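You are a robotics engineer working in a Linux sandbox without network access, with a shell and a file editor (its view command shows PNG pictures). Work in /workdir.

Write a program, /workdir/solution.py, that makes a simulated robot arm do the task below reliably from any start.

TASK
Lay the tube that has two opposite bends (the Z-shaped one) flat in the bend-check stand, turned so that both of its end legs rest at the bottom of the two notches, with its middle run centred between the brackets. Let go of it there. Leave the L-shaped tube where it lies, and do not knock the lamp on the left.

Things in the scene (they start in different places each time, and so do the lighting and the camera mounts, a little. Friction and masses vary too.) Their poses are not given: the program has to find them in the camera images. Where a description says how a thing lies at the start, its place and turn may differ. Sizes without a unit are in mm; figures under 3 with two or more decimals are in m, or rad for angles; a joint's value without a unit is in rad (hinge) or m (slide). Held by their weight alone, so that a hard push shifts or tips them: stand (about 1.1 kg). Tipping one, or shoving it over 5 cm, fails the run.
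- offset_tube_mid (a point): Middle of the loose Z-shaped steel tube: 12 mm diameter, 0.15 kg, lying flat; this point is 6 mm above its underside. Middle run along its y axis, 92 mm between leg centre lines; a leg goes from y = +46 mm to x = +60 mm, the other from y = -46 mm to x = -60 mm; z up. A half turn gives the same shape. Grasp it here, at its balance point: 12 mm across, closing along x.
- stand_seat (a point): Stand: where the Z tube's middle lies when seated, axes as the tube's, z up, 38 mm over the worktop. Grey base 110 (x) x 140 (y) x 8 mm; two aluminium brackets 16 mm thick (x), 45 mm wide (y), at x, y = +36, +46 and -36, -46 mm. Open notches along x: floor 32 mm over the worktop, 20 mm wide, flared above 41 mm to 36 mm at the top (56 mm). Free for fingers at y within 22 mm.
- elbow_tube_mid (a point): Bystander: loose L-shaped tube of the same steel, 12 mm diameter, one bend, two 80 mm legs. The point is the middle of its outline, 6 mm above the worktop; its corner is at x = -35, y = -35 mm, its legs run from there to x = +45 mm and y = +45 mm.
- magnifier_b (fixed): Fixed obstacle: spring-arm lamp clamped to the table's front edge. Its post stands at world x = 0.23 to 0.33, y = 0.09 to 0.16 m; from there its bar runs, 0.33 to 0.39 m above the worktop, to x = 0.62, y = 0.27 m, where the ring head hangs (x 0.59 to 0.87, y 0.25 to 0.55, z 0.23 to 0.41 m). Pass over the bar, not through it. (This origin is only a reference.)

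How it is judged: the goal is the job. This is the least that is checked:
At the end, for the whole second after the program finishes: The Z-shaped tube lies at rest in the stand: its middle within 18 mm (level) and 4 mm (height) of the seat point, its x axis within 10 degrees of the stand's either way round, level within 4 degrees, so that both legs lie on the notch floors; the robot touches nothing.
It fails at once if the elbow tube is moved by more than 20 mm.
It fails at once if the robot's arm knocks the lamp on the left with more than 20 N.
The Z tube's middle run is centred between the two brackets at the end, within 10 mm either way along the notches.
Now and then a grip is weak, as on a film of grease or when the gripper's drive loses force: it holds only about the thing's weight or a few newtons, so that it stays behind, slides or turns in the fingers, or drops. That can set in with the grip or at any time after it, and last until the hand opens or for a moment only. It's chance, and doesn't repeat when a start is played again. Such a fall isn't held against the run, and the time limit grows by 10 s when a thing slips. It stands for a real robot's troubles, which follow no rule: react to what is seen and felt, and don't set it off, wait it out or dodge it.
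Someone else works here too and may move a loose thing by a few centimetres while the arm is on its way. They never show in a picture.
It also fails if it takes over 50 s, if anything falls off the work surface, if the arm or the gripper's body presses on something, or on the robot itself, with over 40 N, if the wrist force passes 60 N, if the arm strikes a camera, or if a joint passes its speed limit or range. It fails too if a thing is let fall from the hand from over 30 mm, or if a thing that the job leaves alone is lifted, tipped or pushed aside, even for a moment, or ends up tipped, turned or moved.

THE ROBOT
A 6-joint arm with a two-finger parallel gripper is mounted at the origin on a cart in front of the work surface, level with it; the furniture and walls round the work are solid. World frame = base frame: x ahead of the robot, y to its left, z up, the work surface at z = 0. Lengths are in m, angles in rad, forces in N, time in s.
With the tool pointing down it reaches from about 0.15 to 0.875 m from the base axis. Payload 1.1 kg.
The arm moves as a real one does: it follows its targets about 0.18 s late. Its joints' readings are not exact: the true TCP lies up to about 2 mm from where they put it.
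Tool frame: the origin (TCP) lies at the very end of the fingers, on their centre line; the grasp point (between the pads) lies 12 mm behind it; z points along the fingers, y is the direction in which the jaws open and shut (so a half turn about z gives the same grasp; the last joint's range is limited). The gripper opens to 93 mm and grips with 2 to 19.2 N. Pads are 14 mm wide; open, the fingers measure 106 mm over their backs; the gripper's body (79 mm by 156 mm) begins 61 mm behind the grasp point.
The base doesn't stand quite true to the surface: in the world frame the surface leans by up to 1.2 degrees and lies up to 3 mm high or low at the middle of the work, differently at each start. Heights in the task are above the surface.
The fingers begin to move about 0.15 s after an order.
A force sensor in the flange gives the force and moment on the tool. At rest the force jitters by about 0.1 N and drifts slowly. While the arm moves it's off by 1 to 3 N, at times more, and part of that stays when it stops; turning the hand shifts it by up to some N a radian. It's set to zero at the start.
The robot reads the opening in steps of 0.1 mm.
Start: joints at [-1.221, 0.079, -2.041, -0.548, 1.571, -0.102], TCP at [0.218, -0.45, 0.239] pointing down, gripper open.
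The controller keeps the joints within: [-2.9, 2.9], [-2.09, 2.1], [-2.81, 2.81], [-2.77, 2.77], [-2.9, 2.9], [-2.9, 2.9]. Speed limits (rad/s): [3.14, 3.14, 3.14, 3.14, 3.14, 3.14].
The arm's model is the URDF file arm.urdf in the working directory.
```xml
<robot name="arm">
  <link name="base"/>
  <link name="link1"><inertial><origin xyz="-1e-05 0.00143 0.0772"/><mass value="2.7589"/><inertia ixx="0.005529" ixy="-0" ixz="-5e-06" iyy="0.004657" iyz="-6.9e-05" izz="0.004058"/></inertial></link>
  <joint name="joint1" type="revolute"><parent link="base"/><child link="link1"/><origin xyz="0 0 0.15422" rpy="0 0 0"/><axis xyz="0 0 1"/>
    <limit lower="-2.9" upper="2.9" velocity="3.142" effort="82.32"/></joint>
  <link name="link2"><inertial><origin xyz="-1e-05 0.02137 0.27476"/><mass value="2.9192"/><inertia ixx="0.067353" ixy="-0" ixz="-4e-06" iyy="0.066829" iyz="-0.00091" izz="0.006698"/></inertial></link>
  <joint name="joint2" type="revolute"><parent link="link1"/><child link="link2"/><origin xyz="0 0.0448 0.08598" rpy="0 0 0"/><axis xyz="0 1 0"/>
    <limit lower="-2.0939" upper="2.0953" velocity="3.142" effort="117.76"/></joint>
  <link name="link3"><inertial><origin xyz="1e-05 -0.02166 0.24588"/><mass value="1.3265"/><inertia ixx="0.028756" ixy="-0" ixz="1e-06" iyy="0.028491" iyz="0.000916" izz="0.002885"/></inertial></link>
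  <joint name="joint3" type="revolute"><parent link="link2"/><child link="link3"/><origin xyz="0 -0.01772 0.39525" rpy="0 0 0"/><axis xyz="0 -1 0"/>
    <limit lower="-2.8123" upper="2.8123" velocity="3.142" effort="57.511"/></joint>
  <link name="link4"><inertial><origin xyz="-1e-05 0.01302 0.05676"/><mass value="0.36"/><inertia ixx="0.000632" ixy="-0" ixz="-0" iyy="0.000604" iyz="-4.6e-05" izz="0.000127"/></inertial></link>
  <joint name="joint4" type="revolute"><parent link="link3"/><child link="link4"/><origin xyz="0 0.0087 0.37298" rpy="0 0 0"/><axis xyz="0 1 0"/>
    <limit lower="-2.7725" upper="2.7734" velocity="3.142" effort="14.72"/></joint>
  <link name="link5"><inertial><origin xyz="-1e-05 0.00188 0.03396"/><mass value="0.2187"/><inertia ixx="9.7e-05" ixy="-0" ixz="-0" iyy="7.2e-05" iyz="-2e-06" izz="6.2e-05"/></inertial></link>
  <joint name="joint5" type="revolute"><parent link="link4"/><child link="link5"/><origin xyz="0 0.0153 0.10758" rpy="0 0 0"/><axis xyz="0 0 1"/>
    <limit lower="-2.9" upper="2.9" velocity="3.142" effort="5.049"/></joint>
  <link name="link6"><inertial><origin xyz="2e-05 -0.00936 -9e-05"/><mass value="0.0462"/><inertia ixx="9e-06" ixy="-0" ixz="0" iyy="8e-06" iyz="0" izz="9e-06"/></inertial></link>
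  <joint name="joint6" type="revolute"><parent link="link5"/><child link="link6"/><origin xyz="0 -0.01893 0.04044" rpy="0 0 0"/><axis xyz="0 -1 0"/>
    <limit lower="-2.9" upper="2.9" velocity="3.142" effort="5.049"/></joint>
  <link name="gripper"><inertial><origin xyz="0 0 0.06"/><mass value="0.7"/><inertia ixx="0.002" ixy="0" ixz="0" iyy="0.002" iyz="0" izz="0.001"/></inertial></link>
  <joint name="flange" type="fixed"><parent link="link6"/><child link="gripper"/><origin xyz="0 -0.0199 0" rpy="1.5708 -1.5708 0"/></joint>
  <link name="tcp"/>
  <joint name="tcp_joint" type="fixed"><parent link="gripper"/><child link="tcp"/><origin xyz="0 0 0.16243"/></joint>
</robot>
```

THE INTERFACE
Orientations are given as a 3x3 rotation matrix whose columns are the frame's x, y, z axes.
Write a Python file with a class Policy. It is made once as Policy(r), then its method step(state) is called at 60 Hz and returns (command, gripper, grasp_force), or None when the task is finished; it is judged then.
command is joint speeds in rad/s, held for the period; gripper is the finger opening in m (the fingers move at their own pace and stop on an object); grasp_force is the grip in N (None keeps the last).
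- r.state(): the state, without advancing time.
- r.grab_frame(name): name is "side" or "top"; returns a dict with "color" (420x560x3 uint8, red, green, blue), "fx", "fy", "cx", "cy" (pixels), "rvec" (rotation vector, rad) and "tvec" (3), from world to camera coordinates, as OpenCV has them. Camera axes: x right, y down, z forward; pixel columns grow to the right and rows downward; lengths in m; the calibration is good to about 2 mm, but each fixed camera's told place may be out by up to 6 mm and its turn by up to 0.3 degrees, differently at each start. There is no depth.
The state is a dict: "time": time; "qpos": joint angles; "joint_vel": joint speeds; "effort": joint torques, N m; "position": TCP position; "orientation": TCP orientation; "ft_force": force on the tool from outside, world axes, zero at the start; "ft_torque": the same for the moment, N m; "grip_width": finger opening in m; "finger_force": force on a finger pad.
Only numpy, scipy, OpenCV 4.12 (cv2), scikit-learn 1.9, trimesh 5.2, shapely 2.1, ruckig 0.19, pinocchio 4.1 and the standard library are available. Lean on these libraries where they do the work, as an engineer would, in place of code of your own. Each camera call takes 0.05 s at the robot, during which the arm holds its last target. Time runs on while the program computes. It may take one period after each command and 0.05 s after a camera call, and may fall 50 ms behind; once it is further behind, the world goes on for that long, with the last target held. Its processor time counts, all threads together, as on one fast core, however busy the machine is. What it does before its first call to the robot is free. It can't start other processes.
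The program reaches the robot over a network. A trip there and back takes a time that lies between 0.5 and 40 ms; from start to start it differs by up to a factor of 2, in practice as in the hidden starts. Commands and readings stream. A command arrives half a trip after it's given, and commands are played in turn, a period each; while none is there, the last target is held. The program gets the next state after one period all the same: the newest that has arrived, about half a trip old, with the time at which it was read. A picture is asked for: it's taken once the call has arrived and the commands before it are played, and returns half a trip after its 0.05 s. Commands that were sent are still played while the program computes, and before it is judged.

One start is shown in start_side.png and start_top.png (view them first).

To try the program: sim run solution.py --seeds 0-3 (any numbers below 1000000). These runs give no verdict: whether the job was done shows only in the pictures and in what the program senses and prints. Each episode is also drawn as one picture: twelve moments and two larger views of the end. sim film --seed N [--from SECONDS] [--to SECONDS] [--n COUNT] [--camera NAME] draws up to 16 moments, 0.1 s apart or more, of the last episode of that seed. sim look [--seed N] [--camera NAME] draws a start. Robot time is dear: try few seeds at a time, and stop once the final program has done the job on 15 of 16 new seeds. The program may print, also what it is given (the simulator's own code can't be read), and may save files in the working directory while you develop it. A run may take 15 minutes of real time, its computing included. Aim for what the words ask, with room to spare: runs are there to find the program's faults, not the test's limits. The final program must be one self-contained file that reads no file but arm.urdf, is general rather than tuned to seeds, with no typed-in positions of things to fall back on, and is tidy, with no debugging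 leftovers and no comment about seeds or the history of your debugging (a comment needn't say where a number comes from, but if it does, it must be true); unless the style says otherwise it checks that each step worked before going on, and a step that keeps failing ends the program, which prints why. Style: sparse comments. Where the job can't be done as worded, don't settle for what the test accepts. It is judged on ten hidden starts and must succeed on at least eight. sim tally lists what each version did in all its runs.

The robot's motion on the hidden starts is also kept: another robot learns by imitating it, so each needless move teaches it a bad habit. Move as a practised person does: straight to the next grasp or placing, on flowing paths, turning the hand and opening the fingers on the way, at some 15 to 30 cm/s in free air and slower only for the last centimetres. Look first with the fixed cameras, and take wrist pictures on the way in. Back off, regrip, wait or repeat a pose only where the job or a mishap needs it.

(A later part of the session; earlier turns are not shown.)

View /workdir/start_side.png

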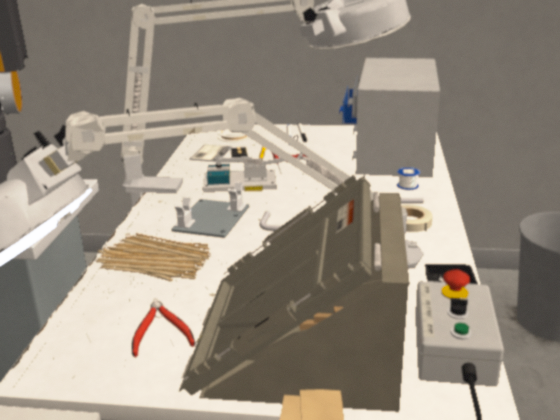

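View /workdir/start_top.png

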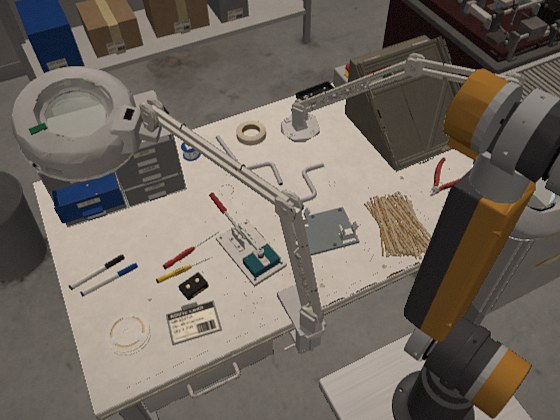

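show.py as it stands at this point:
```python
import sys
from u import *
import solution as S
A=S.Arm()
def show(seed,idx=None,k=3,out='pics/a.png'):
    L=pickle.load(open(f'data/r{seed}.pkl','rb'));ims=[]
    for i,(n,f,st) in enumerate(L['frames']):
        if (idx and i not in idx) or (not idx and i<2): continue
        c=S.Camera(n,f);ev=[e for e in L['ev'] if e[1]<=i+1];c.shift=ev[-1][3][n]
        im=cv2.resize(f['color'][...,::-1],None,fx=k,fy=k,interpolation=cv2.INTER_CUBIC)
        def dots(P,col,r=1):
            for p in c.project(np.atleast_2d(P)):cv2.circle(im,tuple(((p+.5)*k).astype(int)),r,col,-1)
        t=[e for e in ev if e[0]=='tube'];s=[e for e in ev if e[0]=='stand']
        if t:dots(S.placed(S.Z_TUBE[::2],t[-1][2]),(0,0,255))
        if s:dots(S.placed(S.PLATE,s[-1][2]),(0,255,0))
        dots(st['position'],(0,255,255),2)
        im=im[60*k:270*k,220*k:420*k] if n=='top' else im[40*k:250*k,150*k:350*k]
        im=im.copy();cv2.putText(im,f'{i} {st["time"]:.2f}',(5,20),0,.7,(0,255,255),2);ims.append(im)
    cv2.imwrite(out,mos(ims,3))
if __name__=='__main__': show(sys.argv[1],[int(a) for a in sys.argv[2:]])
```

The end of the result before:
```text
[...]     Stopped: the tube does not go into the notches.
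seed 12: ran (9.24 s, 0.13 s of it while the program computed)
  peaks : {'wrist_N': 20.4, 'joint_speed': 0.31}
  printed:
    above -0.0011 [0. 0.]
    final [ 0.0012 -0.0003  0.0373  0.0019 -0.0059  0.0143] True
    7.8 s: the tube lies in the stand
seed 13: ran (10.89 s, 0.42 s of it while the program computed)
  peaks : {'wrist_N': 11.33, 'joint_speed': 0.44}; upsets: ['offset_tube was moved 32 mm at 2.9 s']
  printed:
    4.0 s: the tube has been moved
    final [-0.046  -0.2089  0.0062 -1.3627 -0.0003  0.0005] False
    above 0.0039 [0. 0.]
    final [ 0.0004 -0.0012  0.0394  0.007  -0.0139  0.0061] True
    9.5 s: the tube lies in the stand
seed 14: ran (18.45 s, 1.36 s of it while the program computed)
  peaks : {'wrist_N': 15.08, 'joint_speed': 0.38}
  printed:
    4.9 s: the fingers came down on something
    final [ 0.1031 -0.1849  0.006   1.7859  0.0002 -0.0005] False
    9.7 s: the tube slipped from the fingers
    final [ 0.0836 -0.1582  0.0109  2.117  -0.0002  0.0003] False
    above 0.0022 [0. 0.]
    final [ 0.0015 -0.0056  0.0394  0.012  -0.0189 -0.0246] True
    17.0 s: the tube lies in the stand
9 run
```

```bash
cd /workdir; python - <<'E'
from show import *
np.set_printoptions(precision=4,suppress=True,linewidth=150)
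for s in (0,1,2,3,4,5,6,7,8,9,10,11,12,13,14,30):
    L=pickle.load(open(f'data/r{s}.pkl','rb'));E=L['ev'];j=[i for i,e in enumerate(E) if e[0]=='held'][0]
    t=[e[2] for e in E[:j] if e[0]=='tube'];st=[e[2] for e in E[:j] if e[0]=='stand'];print(s,'dz',(t[-1]-t[-2])[:4],'stand',st[0][:3],st[-1][2].round(4),'held',E[j][2][:3])
L=pickle.load(open('data/r14.pkl','rb'))
for e in L['ev']:print(e[:3])
for st,h,w in L['steps'][::3]:
    if 4.0<st['time']<4.9 or 8<st['time']<9.8: print('%.3f'%st['time'],h,st['position'][2].round(4),st['ft_force'].round(1),'%.1f %.1f'%(st['grip_width']*1e3,st['finger_force']))
show(11,[5,6,7,8,9,10],out='pics/a.png');show(14,[4,5,6,7,8,9,10,11,12],out='pics/b.png')
E
```

View /workdir/pics/a.png

View /workdir/pics/b.png

```text
0 dz [-0.0022  0.0002  0.0007 -0.0014] stand [ 0.5625 -0.0068  0.0026] 0.0022 held [-0.002 -0.001  0.006]
1 dz [-0.0016  0.0003 -0.0002  0.0001] stand [ 0.5136 -0.0528 -0.0009] 0.0012 held [-0.0024 -0.0006  0.006 ]
2 dz [-0.0042  0.0001  0.0046 -0.0042] stand [ 0.5335 -0.0814 -0.006 ] -0.0063 held [-0.0003 -0.005  -0.0021]
3 dz [-0.0093 -0.0008  0.0064  0.0774] stand [ 0.4942 -0.009  -0.0066] -0.007 held [ 0.0055 -0.0075  0.006 ]
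4 dz [ 0.0005 -0.0012  0.0036  0.0491] stand [ 0.4395 -0.0099  0.0022] 0.003 held [ 0.0012 -0.0002  0.0058]
5 dz [ 0.0038 -0.0025 -0.0048  0.0035] stand [ 0.4482 -0.0062  0.0015] -0.0042 held [0.0038 0.0001 0.0059]
6 dz [-0.002   0.0012  0.0022 -0.0124] stand [ 0.4645 -0.0184  0.0028] 0.0025 held [-0.0026  0.0004  0.006 ]
7 dz [-0.0003 -0.0003  0.0003  0.0049] stand [ 0.5197 -0.0372 -0.0005] -0.0017 held [-0.001   0.0011  0.0039]
8 dz [-0.0024  0.0027  0.0053 -0.0054] stand [ 0.4307 -0.0218 -0.0023] -0.0033 held [-0.0034  0.002   0.006 ]
9 dz [-0.0018  0.0011  0.0024  0.0072] stand [ 0.5443 -0.0205 -0.0021] -0.0021 held [-0.0007 -0.0026  0.0059]
10 dz [-0.0005 -0.0027 -0.0019  0.0008] stand [ 0.4478 -0.0392  0.0021] 0.0016 held [0.0028 0.0005 0.006 ]
11 dz [ 0.0024 -0.0044 -0.0032  0.0025] stand [ 0.4758 -0.0592  0.0021] 0.0108 held [0.0024 0.0038 0.006 ]
12 dz [-0.0006  0.0002  0.0009  0.0001] stand [0.4369 0.0012 0.0001] -0.0004 held [-0.0003 -0.0014  0.0047]
13 dz [-0.0008 -0.0006  0.0041 -0.0162] stand [ 0.5652 -0.0932 -0.0052] -0.0049 held [-0.0017 -0.0008  0.0018]
14 dz [-0.0034  0.0027  0.0045 -0.0118] stand [ 0.4682 -0.0337 -0.0033] -0.003 held [-0.003   0.0049  0.0019]
30 dz [-0.0015  0.0011  0.0018 -0.0007] stand [ 0.423  -0.0048 -0.0004] -0.0004 held [-0.0024  0.0019  0.0006]
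('look top', 1, array([0., 0., 0.]))
('look side', 2, array([0., 0., 0.]))
('tube', 2, array([ 0.6098, -0.1764,  0.006 ,  2.0195,  0.0002, -0.0004]))
('look top', 3, array([-4.1283,  0.8466,  0.4358]))
('look side', 4, array([-2.6033,  0.9741,  0.3577]))
('stand', 4, array([ 0.4682, -0.0337, -0.0033,  0.2335, -0.    , -0.    ]))
('tube', 4, array([ 0.6105, -0.1896,  0.0028,  2.0162,  0.0004, -0.0008]))
('look top', 5, array([-4.1283,  0.8466,  0.4358]))
('look top', 6, array([-4.1283,  0.8466,  0.4358]))
('look side', 7, array([-2.6033,  0.9741,  0.3577]))
('look top', 8, array([-3.9882,  1.0721,  1.4348]))
('look side', 9, array([-2.6033,  0.9741,  0.3577]))
('tube', 9, array([ 0.6113, -0.1897,  0.0027,  2.0194,  0.0002, -0.0005]))
('look top', 10, array([-3.9882,  1.0721,  1.4348]))
('look top', 11, array([-3.9882,  1.0721,  1.4348]))
('look side', 12, array([-2.6033,  0.9741,  0.3577]))
('stand', 12, array([ 0.4685, -0.034 , -0.003 ,  0.2329, -0.    , -0.    ]))
('tube', 12, array([ 0.6079, -0.187 ,  0.0072,  2.0076,  0.0004, -0.0008]))
('held', 12, array([-0.003 ,  0.0049,  0.0019,  1.5584, -0.2097,  0.1782,  0.0107]))
('look top', 13, array([-3.9882,  1.0721,  1.4348]))
('look side', 14, array([-2.5839,  1.2653,  1.3363]))
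('look top', 15, array([-3.9802,  1.065 ,  2.4331]))
('look side', 16, array([-2.5839,  1.2653,  1.3363]))
('tube', 16, array([ 0.5863, -0.1686,  0.0079,  2.3499, -0.0002,  0.0003]))
('look top', 17, array([-3.9802,  1.065 ,  2.4331]))
('look top', 18, array([-3.9802,  1.065 ,  2.4331]))
('look side', 19, array([-2.5839,  1.3941,  2.3362]))
('tube', 19, array([ 0.587 , -0.1689,  0.0072,  2.3467, -0.0006,  0.001 ]))
('held', 19, array([-0.0002,  0.0003,  0.0038,  1.567 , -0.0015,  0.3161,  0.0114]))
('look side', 20, array([-2.5607,  1.5529,  2.9199]))
('look top', 21, array([-3.9137,  1.0789,  3.3188]))
('look side', 22, array([-2.6021,  1.7083,  3.8823]))
('stand', 22, array([ 0.4671, -0.0277, -0.0032,  0.2363, -0.    , -0.    ]))
4.042 [ 0.6115 -0.1891  0.0086  0.4454 -0.3142  0.    ] 0.0082 [-2.9 13.6  6.3] 36.0 0.0
4.092 [ 0.6115 -0.1891  0.0098  0.4454 -0.3142  0.    ] 0.0073 [-3.1 14.5  6.4] 36.0 0.0
4.142 [ 0.6115 -0.1886  0.0121  0.4454 -0.3142  0.    ] 0.0069 [ 1.5 11.5  2.2] 36.0 0.0
4.192 [ 0.6115 -0.1867  0.0157  0.4454 -0.3142  0.    ] 0.007 [ 1.6 10.  -0.7] 36.0 0.0
4.242 [ 0.6115 -0.1827  0.0199  0.4454 -0.3142  0.    ] 0.0076 [-0.5  8.3 -0.6] 36.0 0.0
4.292 [ 0.6115 -0.1765  0.0242  0.4454 -0.3142  0.    ] 0.0096 [ 0.6  5.3 -1.2] 36.0 0.0
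4.342 [ 0.6115 -0.1682  0.0285  0.4454 -0.3142  0.    ] 0.0128 [ 1.3  0.1 -1.6] 36.0 0.0
4.392 [ 0.6115 -0.158   0.0328  0.4454 -0.3142  0.    ] 0.017 [ 0.4 -0.1 -1.5] 36.0 0.0
4.442 [ 0.6115 -0.1465  0.0367  0.4454 -0.3142  0.    ] 0.0214 [ 1.5  0.3 -0.7] 36.0 0.0
4.492 [ 0.6115 -0.1361  0.0399  0.4454 -0.3142  0.    ] 0.0257 [ 0.3 -0.1  0.9] 36.0 0.0
4.542 [ 0.6115 -0.1269  0.0425  0.4454 -0.3142  0.    ] 0.0299 [ 0.2 -0.1 -0.1] 36.0 0.0
4.592 [ 0.6115 -0.1189  0.0446  0.4454 -0.3142  0.    ] 0.0339 [0.7 0.6 0.1] 36.0 0.0
4.642 [ 0.6115 -0.1123  0.0462  0.4454 -0.3142  0.    ] 0.0376 [ 0.7  0.9 -0.7] 36.0 0.0
4.692 [ 0.6115 -0.1069  0.0475  0.4454 -0.3142  0.    ] 0.0408 [ 0.2 -0.2 -1. ] 36.0 0.0
4.742 [ 0.6115 -0.1029  0.0484  0.4454 -0.3142  0.    ] 0.0433 [0.6 1.2 0.5] 36.0 0.0
4.792 [ 0.6115 -0.1002  0.049   0.4454 -0.3142  0.    ] 0.0454 [ 0.3  1.2 -0.1] 36.0 0.0
4.842 [ 0.6115 -0.0991  0.0492  0.4454 -0.3142  0.    ] 0.047 [ 0.4  0.8 -0.6] 36.0 0.0
8.025 [ 0.6119 -0.19    0.0111  0.4486 -0.1745 -0.2094] 0.0236 [1.  1.1 1. ] 36.0 0.0
8.075 [ 0.6119 -0.19    0.0096  0.4486 -0.1745 -0.2094] 0.0205 [0.8 1.  0.5] 36.0 0.0
8.125 [ 0.6119 -0.19    0.0083  0.4486 -0.1745 -0.2094] 0.0176 [0.6 0.9 0.7] 36.0 0.0
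8.175 [ 0.6119 -0.19    0.0074  0.4486 -0.1745 -0.2094] 0.015 [0.9 0.9 0.1] 36.0 0.0
8.225 [ 0.6119 -0.19    0.0068  0.4486 -0.1745 -0.2094] 0.013 [0.9 0.4 0.1] 36.0 0.0
8.275 [ 0.6119 -0.19    0.0061  0.4486 -0.1745 -0.2094] 0.0113 [0.6 0.3 0.1] 36.0 0.0
8.325 [ 0.6119 -0.19    0.0054  0.4486 -0.1745 -0.2094] 0.01 [-0.1  0.8  0.8] 36.0 0.0
8.375 [ 0.6119 -0.19    0.0047  0.4486 -0.1745 -0.2094] 0.009 [-0.1  0.6  1. ] 36.0 0.0
8.425 [ 0.6119 -0.19    0.004   0.4486 -0.1745 -0.2094] 0.0082 [-0.1  0.3  0.9] 36.0 0.0
8.475 [ 0.6119 -0.19    0.0033  0.4486 -0.1745 -0.2094] 0.0075 [0.1 0.8 1. ] 36.0 0.2
8.525 [ 0.6119 -0.19    0.0074  0.4486 -0.1745 -0.2094] 0.0071 [-2.8  1.5  5.6] 36.0 2.5
8.575 [ 0.6119 -0.19    0.0079  0.4486 -0.1745 -0.2094] 0.0069 [-6.8  2.9 10.4] 36.0 5.1
8.625 [ 0.6119 -0.19    0.0056  0.4486 -0.1745 -0.2094] 0.0069 [-7.3  3.  10.2] 36.0 5.1
8.800 [ 0.6119 -0.19    0.0054  0.4486 -0.1745 -0.2094] 0.0069 [ 0.2  1.6 -0.3] 21.9 0.2
8.850 [ 0.6119 -0.19    0.0056  0.4486 -0.1745 -0.2094] 0.0069 [0.1 0.6 1.2] 10.7 19.2
8.900 [ 0.6119 -0.19    0.0073  0.4486 -0.1745 -0.2094] 0.0069 [-0.6  0.5  2.1] 10.3 19.0
8.950 [ 0.6119 -0.19    0.0108  0.4487 -0.1745 -0.2094] 0.0069 [-0.3  1.1  1.9] 10.3 19.0
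9.000 [ 0.6119 -0.19    0.0161  0.4494 -0.1745 -0.2094] 0.0069 [-0.4  0.7  1.7] 10.3 19.0
9.050 [ 0.6116 -0.1896  0.023   0.4534 -0.1745 -0.2094] 0.007 [ 0.5  0.5 -1.8] 10.3 19.0
9.100 [ 0.6102 -0.1881  0.0307  0.4722 -0.1745 -0.2095] 0.008 [ 0.6  0.5 -2.9] 10.3 19.0
9.150 [ 0.6071 -0.1847  0.0364  0.5135 -0.1743 -0.2095] 0.0113 [ 1.3  0.7 -3.6] 10.3 19.0
9.200 [ 0.6031 -0.1803  0.0409  0.5675 -0.1742 -0.2096] 0.0169 [ 1.3  0.2 -3.2] 10.3 19.0
9.250 [ 0.5986 -0.1752  0.0453  0.6296 -0.174  -0.2097] 0.0238 [ 0.7  0.3 -1.9] 10.3 19.0
9.300 [ 0.5939 -0.17    0.0495  0.6928 -0.1738 -0.2098] 0.0306 [ 0.5  0.6 -1.7] 10.3 19.0
9.350 [ 0.5891 -0.1648  0.0535  0.756  -0.1736 -0.21  ] 0.0364 [ 1.2  0.5 -2.8] 10.3 19.0
9.400 [ 0.5843 -0.1594  0.0574  0.8191 -0.1735 -0.2101] 0.0413 [ 0.7 -0.4 -2.4] 10.3 19.0
9.450 [ 0.5794 -0.154   0.0612  0.8821 -0.1733 -0.2102] 0.0458 [ 1.6  0.4 -2.2] 10.3 19.0
9.500 [ 0.5744 -0.1485  0.0649  0.9447 -0.1731 -0.2103] 0.0499 [ 0.4  0.2 -1.9] 10.3 19.0
9.550 [ 0.5702 -0.1438  0.0679  0.9967 -0.173  -0.2104] 0.0546 [ 1.   0.5 -0.3] 3.9 0.0
9.600 [ 0.5672 -0.1405  0.0699  1.0329 -0.1729 -0.2104] 0.0588 [-0.3  0.9 -0.2] 1.4 0.0
9.650 [ 0.5655 -0.1386  0.071   1.0536 -0.1728 -0.2105] 0.0626 [ 0.8  0.6 -0.3] 0.5 0.0
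9.700 [ 0.565  -0.1381  0.0713  1.0587 -0.1728 -0.2105] 0.0661 [ 0.8  0.5 -0. ] 0.5 0.0
```

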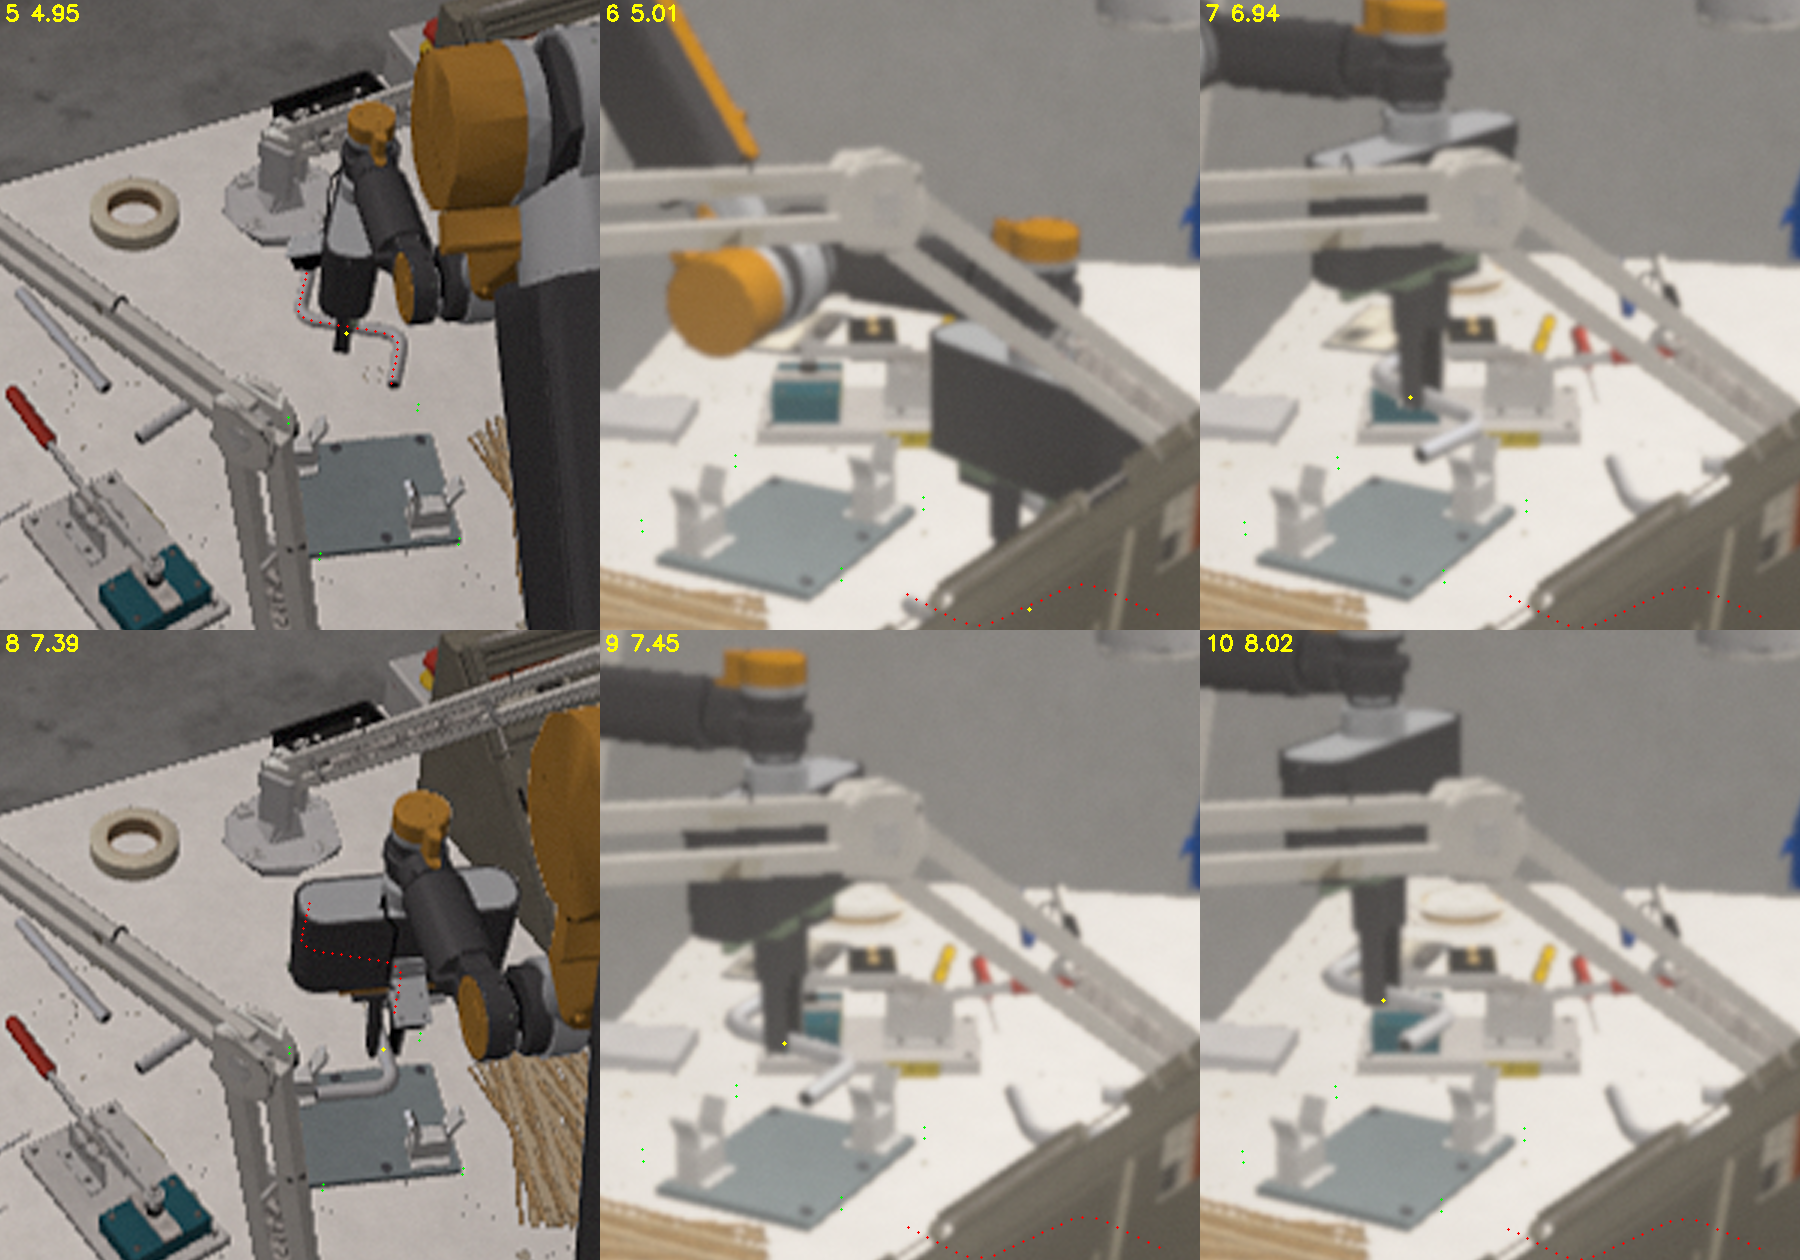

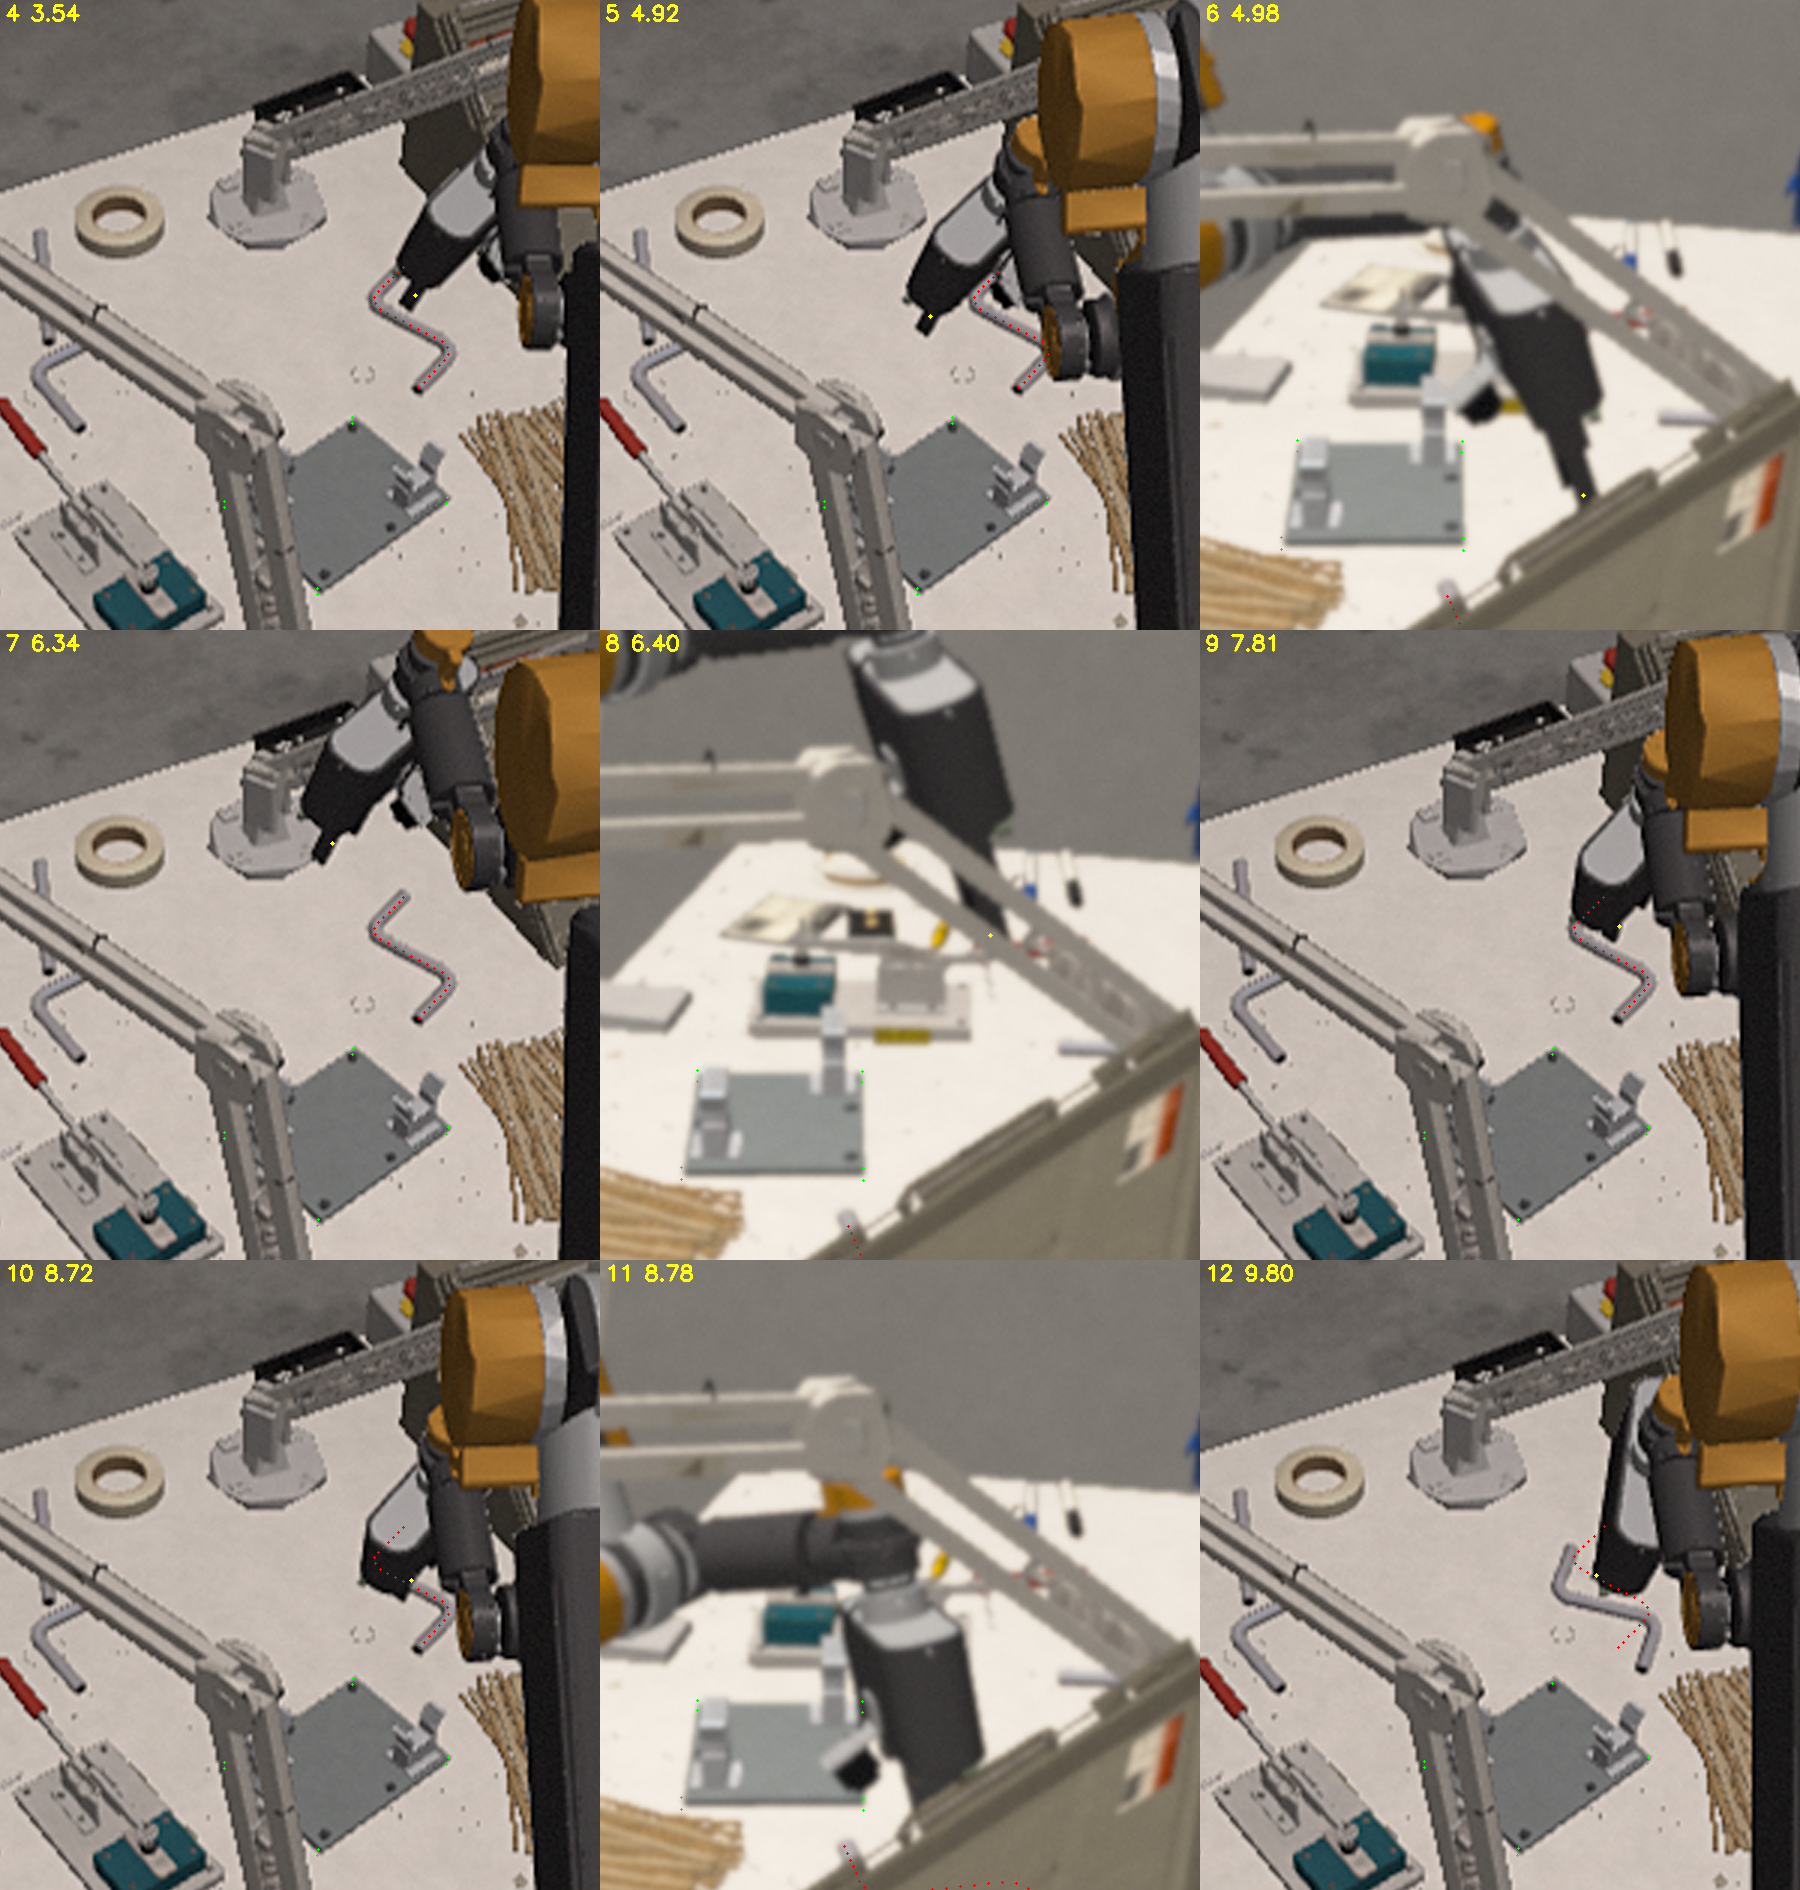

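```bash
cd /workdir; python - <<'E'
from show import *
np.set_printoptions(precision=4,suppress=True,linewidth=150)
L=pickle.load(open('data/r14.pkl','rb'));T=[s[0] for s in L['steps']]
b=[s for s in T if 3.7<s['time']<3.85];f0=np.mean([s['ft_force'] for s in b],0);t0=np.mean([s['ft_torque'] for s in b],0)
for s in T:
    if 3.85<s['time']<4.25:
        F=s['ft_force']-f0;M=s['ft_torque']-t0;R=s['orientation'];fl=s['position']-R[:,2]*.16243
        if np.linalg.norm(F)>5:
            r=np.cross(F,M)/(F@F);d=S.unit(F);P=[fl+r+d*(y-fl[1]-r[1])/d[1] for y in(-.29,-.275)];print('%.3f'%s['time'],F.round(1),P,[R.T@(p-s['position']) for p in P])
# calibrated worktop outline of the case
ims=[]
for sd in (14,9,8,6):
    L=pickle.load(open(f'data/r{sd}.pkl','rb'));f=dict(L['frames'][0][1]);sh=L['ev'][-1][3]['top'];f['cx']+=sh[0];f['cy']+=sh[1];z=[e for e in L['ev'] if e[0]=='tube'][-1][2][2]-.006
    ims.append(cv2.convertScaleAbs(ortho(f,z,.48,.85,-.42,-.18,.0005),alpha=1.5))
cv2.imwrite('pics/b.png',np.hstack(ims))
M=S.Matcher();ims=[]
for sd in (11,0,13):
  L=pickle.load(open(f'data/r{sd}.pkl','rb'))
  for n,f,st in L['frames'][:2]:
    c=S.Camera(n,f);v=S.View(c,f['color'])
    if n=='top':c.mask_left_lamp(v.contrast)
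    red,green,blue=cv2.split(v.ratio);plate=(green < 0.82) & (green > 0.3) & (blue > 0.98 * red) & (red > 0.7 * green)
    c.shift=L['ev'][-1][3][n];votes=(plate*1.-(v.contrast<.07))*(1-v.hidden);ims.append(cv2.resize((M.plan_view(c,votes,.006)*127+127).astype(np.uint8)[::-1,::-1],None,fx=3,fy=3,interpolation=0))
cv2.imwrite('pics/a.png',mos(ims[::2]+ims[1::2],3))
E
```

View /workdir/pics/a.png

View /workdir/pics/b.png

```text
3.875 [ 2.9  3.9 -2.3] [array([ 0.5766, -0.29  ,  0.1245]), array([ 0.5879, -0.275 ,  0.1156])] [array([-0.0397,  0.0773, -0.1283]), array([-0.0267,  0.0687, -0.1145])]
3.908 [ 1.2  4.7 -1.6] [array([ 0.5971, -0.29  ,  0.1098]), array([ 0.6009, -0.275 ,  0.1046])] [array([-0.0264,  0.0865, -0.1106]), array([-0.0186,  0.0747, -0.1025])]
3.925 [ 1.4  5.5 -1.6] [array([ 0.5897, -0.29  ,  0.1164]), array([ 0.5936, -0.275 ,  0.1122])] [array([-0.0304,  0.0834, -0.1199]), array([-0.0222,  0.0716, -0.1128])]
3.942 [ 1.5  5.7 -1.8] [array([ 0.5901, -0.29  ,  0.1197]), array([ 0.5942, -0.275 ,  0.1149])] [array([-0.0288,  0.0837, -0.1236]), array([-0.0206,  0.072 , -0.1159])]
3.958 [ 1.1  5.4 -1. ] [array([ 0.5956, -0.29  ,  0.1066]), array([ 0.5987, -0.275 ,  0.1038])] [array([-0.028 ,  0.0862, -0.1104]), array([-0.02  ,  0.074 , -0.1048])]
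3.975 [0.  5.5 0.4] [array([ 0.6094, -0.29  ,  0.087 ]), array([ 0.6094, -0.275 ,  0.0881])] [array([-0.0223,  0.0923, -0.0886]), array([-0.0157,  0.0788, -0.0875])]
3.992 [-1.   5.8  0.9] [array([ 0.6127, -0.29  ,  0.0826]), array([ 0.6102, -0.275 ,  0.0849])] [array([-0.0208,  0.0938, -0.084 ]), array([-0.0159,  0.0792, -0.0849])]
4.008 [-1.2  6.2  1.4] [array([ 0.6115, -0.29  ,  0.0813]), array([ 0.6085, -0.275 ,  0.0848])] [array([-0.0221,  0.0933, -0.0835]), array([-0.0173,  0.0785, -0.0856])]
4.025 [-1.6  6.7  2.1] [array([ 0.6144, -0.29  ,  0.0801]), array([ 0.6109, -0.275 ,  0.0848])] [array([-0.0199,  0.0946, -0.082 ]), array([-0.0152,  0.0796, -0.0854])]
4.042 [-1.2  6.7  1.8] [array([ 0.6103, -0.29  ,  0.0848]), array([ 0.6075, -0.275 ,  0.0889])] [array([-0.0219,  0.0929, -0.0879]), array([-0.0167,  0.0782, -0.0906])]
4.058 [-1.6  7.1  1.6] [array([ 0.6155, -0.29  ,  0.0936]), array([ 0.6121, -0.275 ,  0.0968])] [array([-0.0147,  0.0951, -0.0951]), array([-0.0103,  0.0802, -0.0971])]
4.075 [-1.2  7.4  1.3] [array([ 0.6099, -0.29  ,  0.0981]), array([ 0.6075, -0.275 ,  0.1008])] [array([-0.018 ,  0.0927, -0.1012]), array([-0.013 ,  0.0781, -0.1024])]
4.092 [-1.4  7.6  2. ] [array([ 0.613 , -0.29  ,  0.0917]), array([ 0.6103, -0.275 ,  0.0956])] [array([-0.0173,  0.0941, -0.0945]), array([-0.0122,  0.0794, -0.097 ])]
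4.108 [-0.2  7.   1.4] [array([ 0.6074, -0.29  ,  0.0974]), array([ 0.6069, -0.275 ,  0.1005])] [array([-0.0204,  0.0916, -0.1018]), array([-0.0136,  0.0779, -0.1028])]
4.125 [ 2.3  5.1 -1.8] [array([ 0.5909, -0.29  ,  0.1101]), array([ 0.5975, -0.275 ,  0.1048])] [array([-0.0305,  0.0844, -0.1187]), array([-0.0202,  0.0738, -0.1097])]
4.142 [ 3.2  4.5 -2.3] [array([ 0.5852, -0.29  ,  0.1111]), array([ 0.5956, -0.275 ,  0.1037])] [array([-0.035 ,  0.082 , -0.1214]), array([-0.0222,  0.0731, -0.1093])]
4.158 [ 3.9  4.1 -2.6] [array([ 0.5731, -0.29  ,  0.1162]), array([ 0.5873, -0.275 ,  0.1068])] [array([-0.0436,  0.0766, -0.1297]), array([-0.0283,  0.0694, -0.1146])]
4.175 [ 3.7  3.5 -4.2] [array([ 0.5718, -0.29  ,  0.1318]), array([ 0.5877, -0.275 ,  0.1138])] [array([-0.0399,  0.0761, -0.1449]), array([-0.0257,  0.0696, -0.1213])]
4.192 [ 3.3  3.  -5.2] [array([ 0.5754, -0.29  ,  0.1462]), array([ 0.5919, -0.275 ,  0.12  ])] [array([-0.0323,  0.0777, -0.1574]), array([-0.0202,  0.0714, -0.1258])]
4.208 [ 2.4  2.8 -5.6] [array([ 0.5892, -0.29  ,  0.1542]), array([ 0.6016, -0.275 ,  0.1248])] [array([-0.018 ,  0.0837, -0.1612]), array([-0.0103,  0.0757, -0.1276])]
4.225 [ 1.9  2.3 -5.8] [array([ 0.5767, -0.29  ,  0.1983]), array([ 0.5888, -0.275 ,  0.1607])] [array([-0.0148,  0.0781, -0.2063]), array([-0.01  ,  0.07  , -0.1652])]
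4.242 [ 1.2  1.3 -5.1] [array([ 0.5803, -0.29  ,  0.2175]), array([ 0.5942, -0.275 ,  0.1577])] [array([-0.0058,  0.0796, -0.2232]), array([-0.0063,  0.0724, -0.1603])]
```

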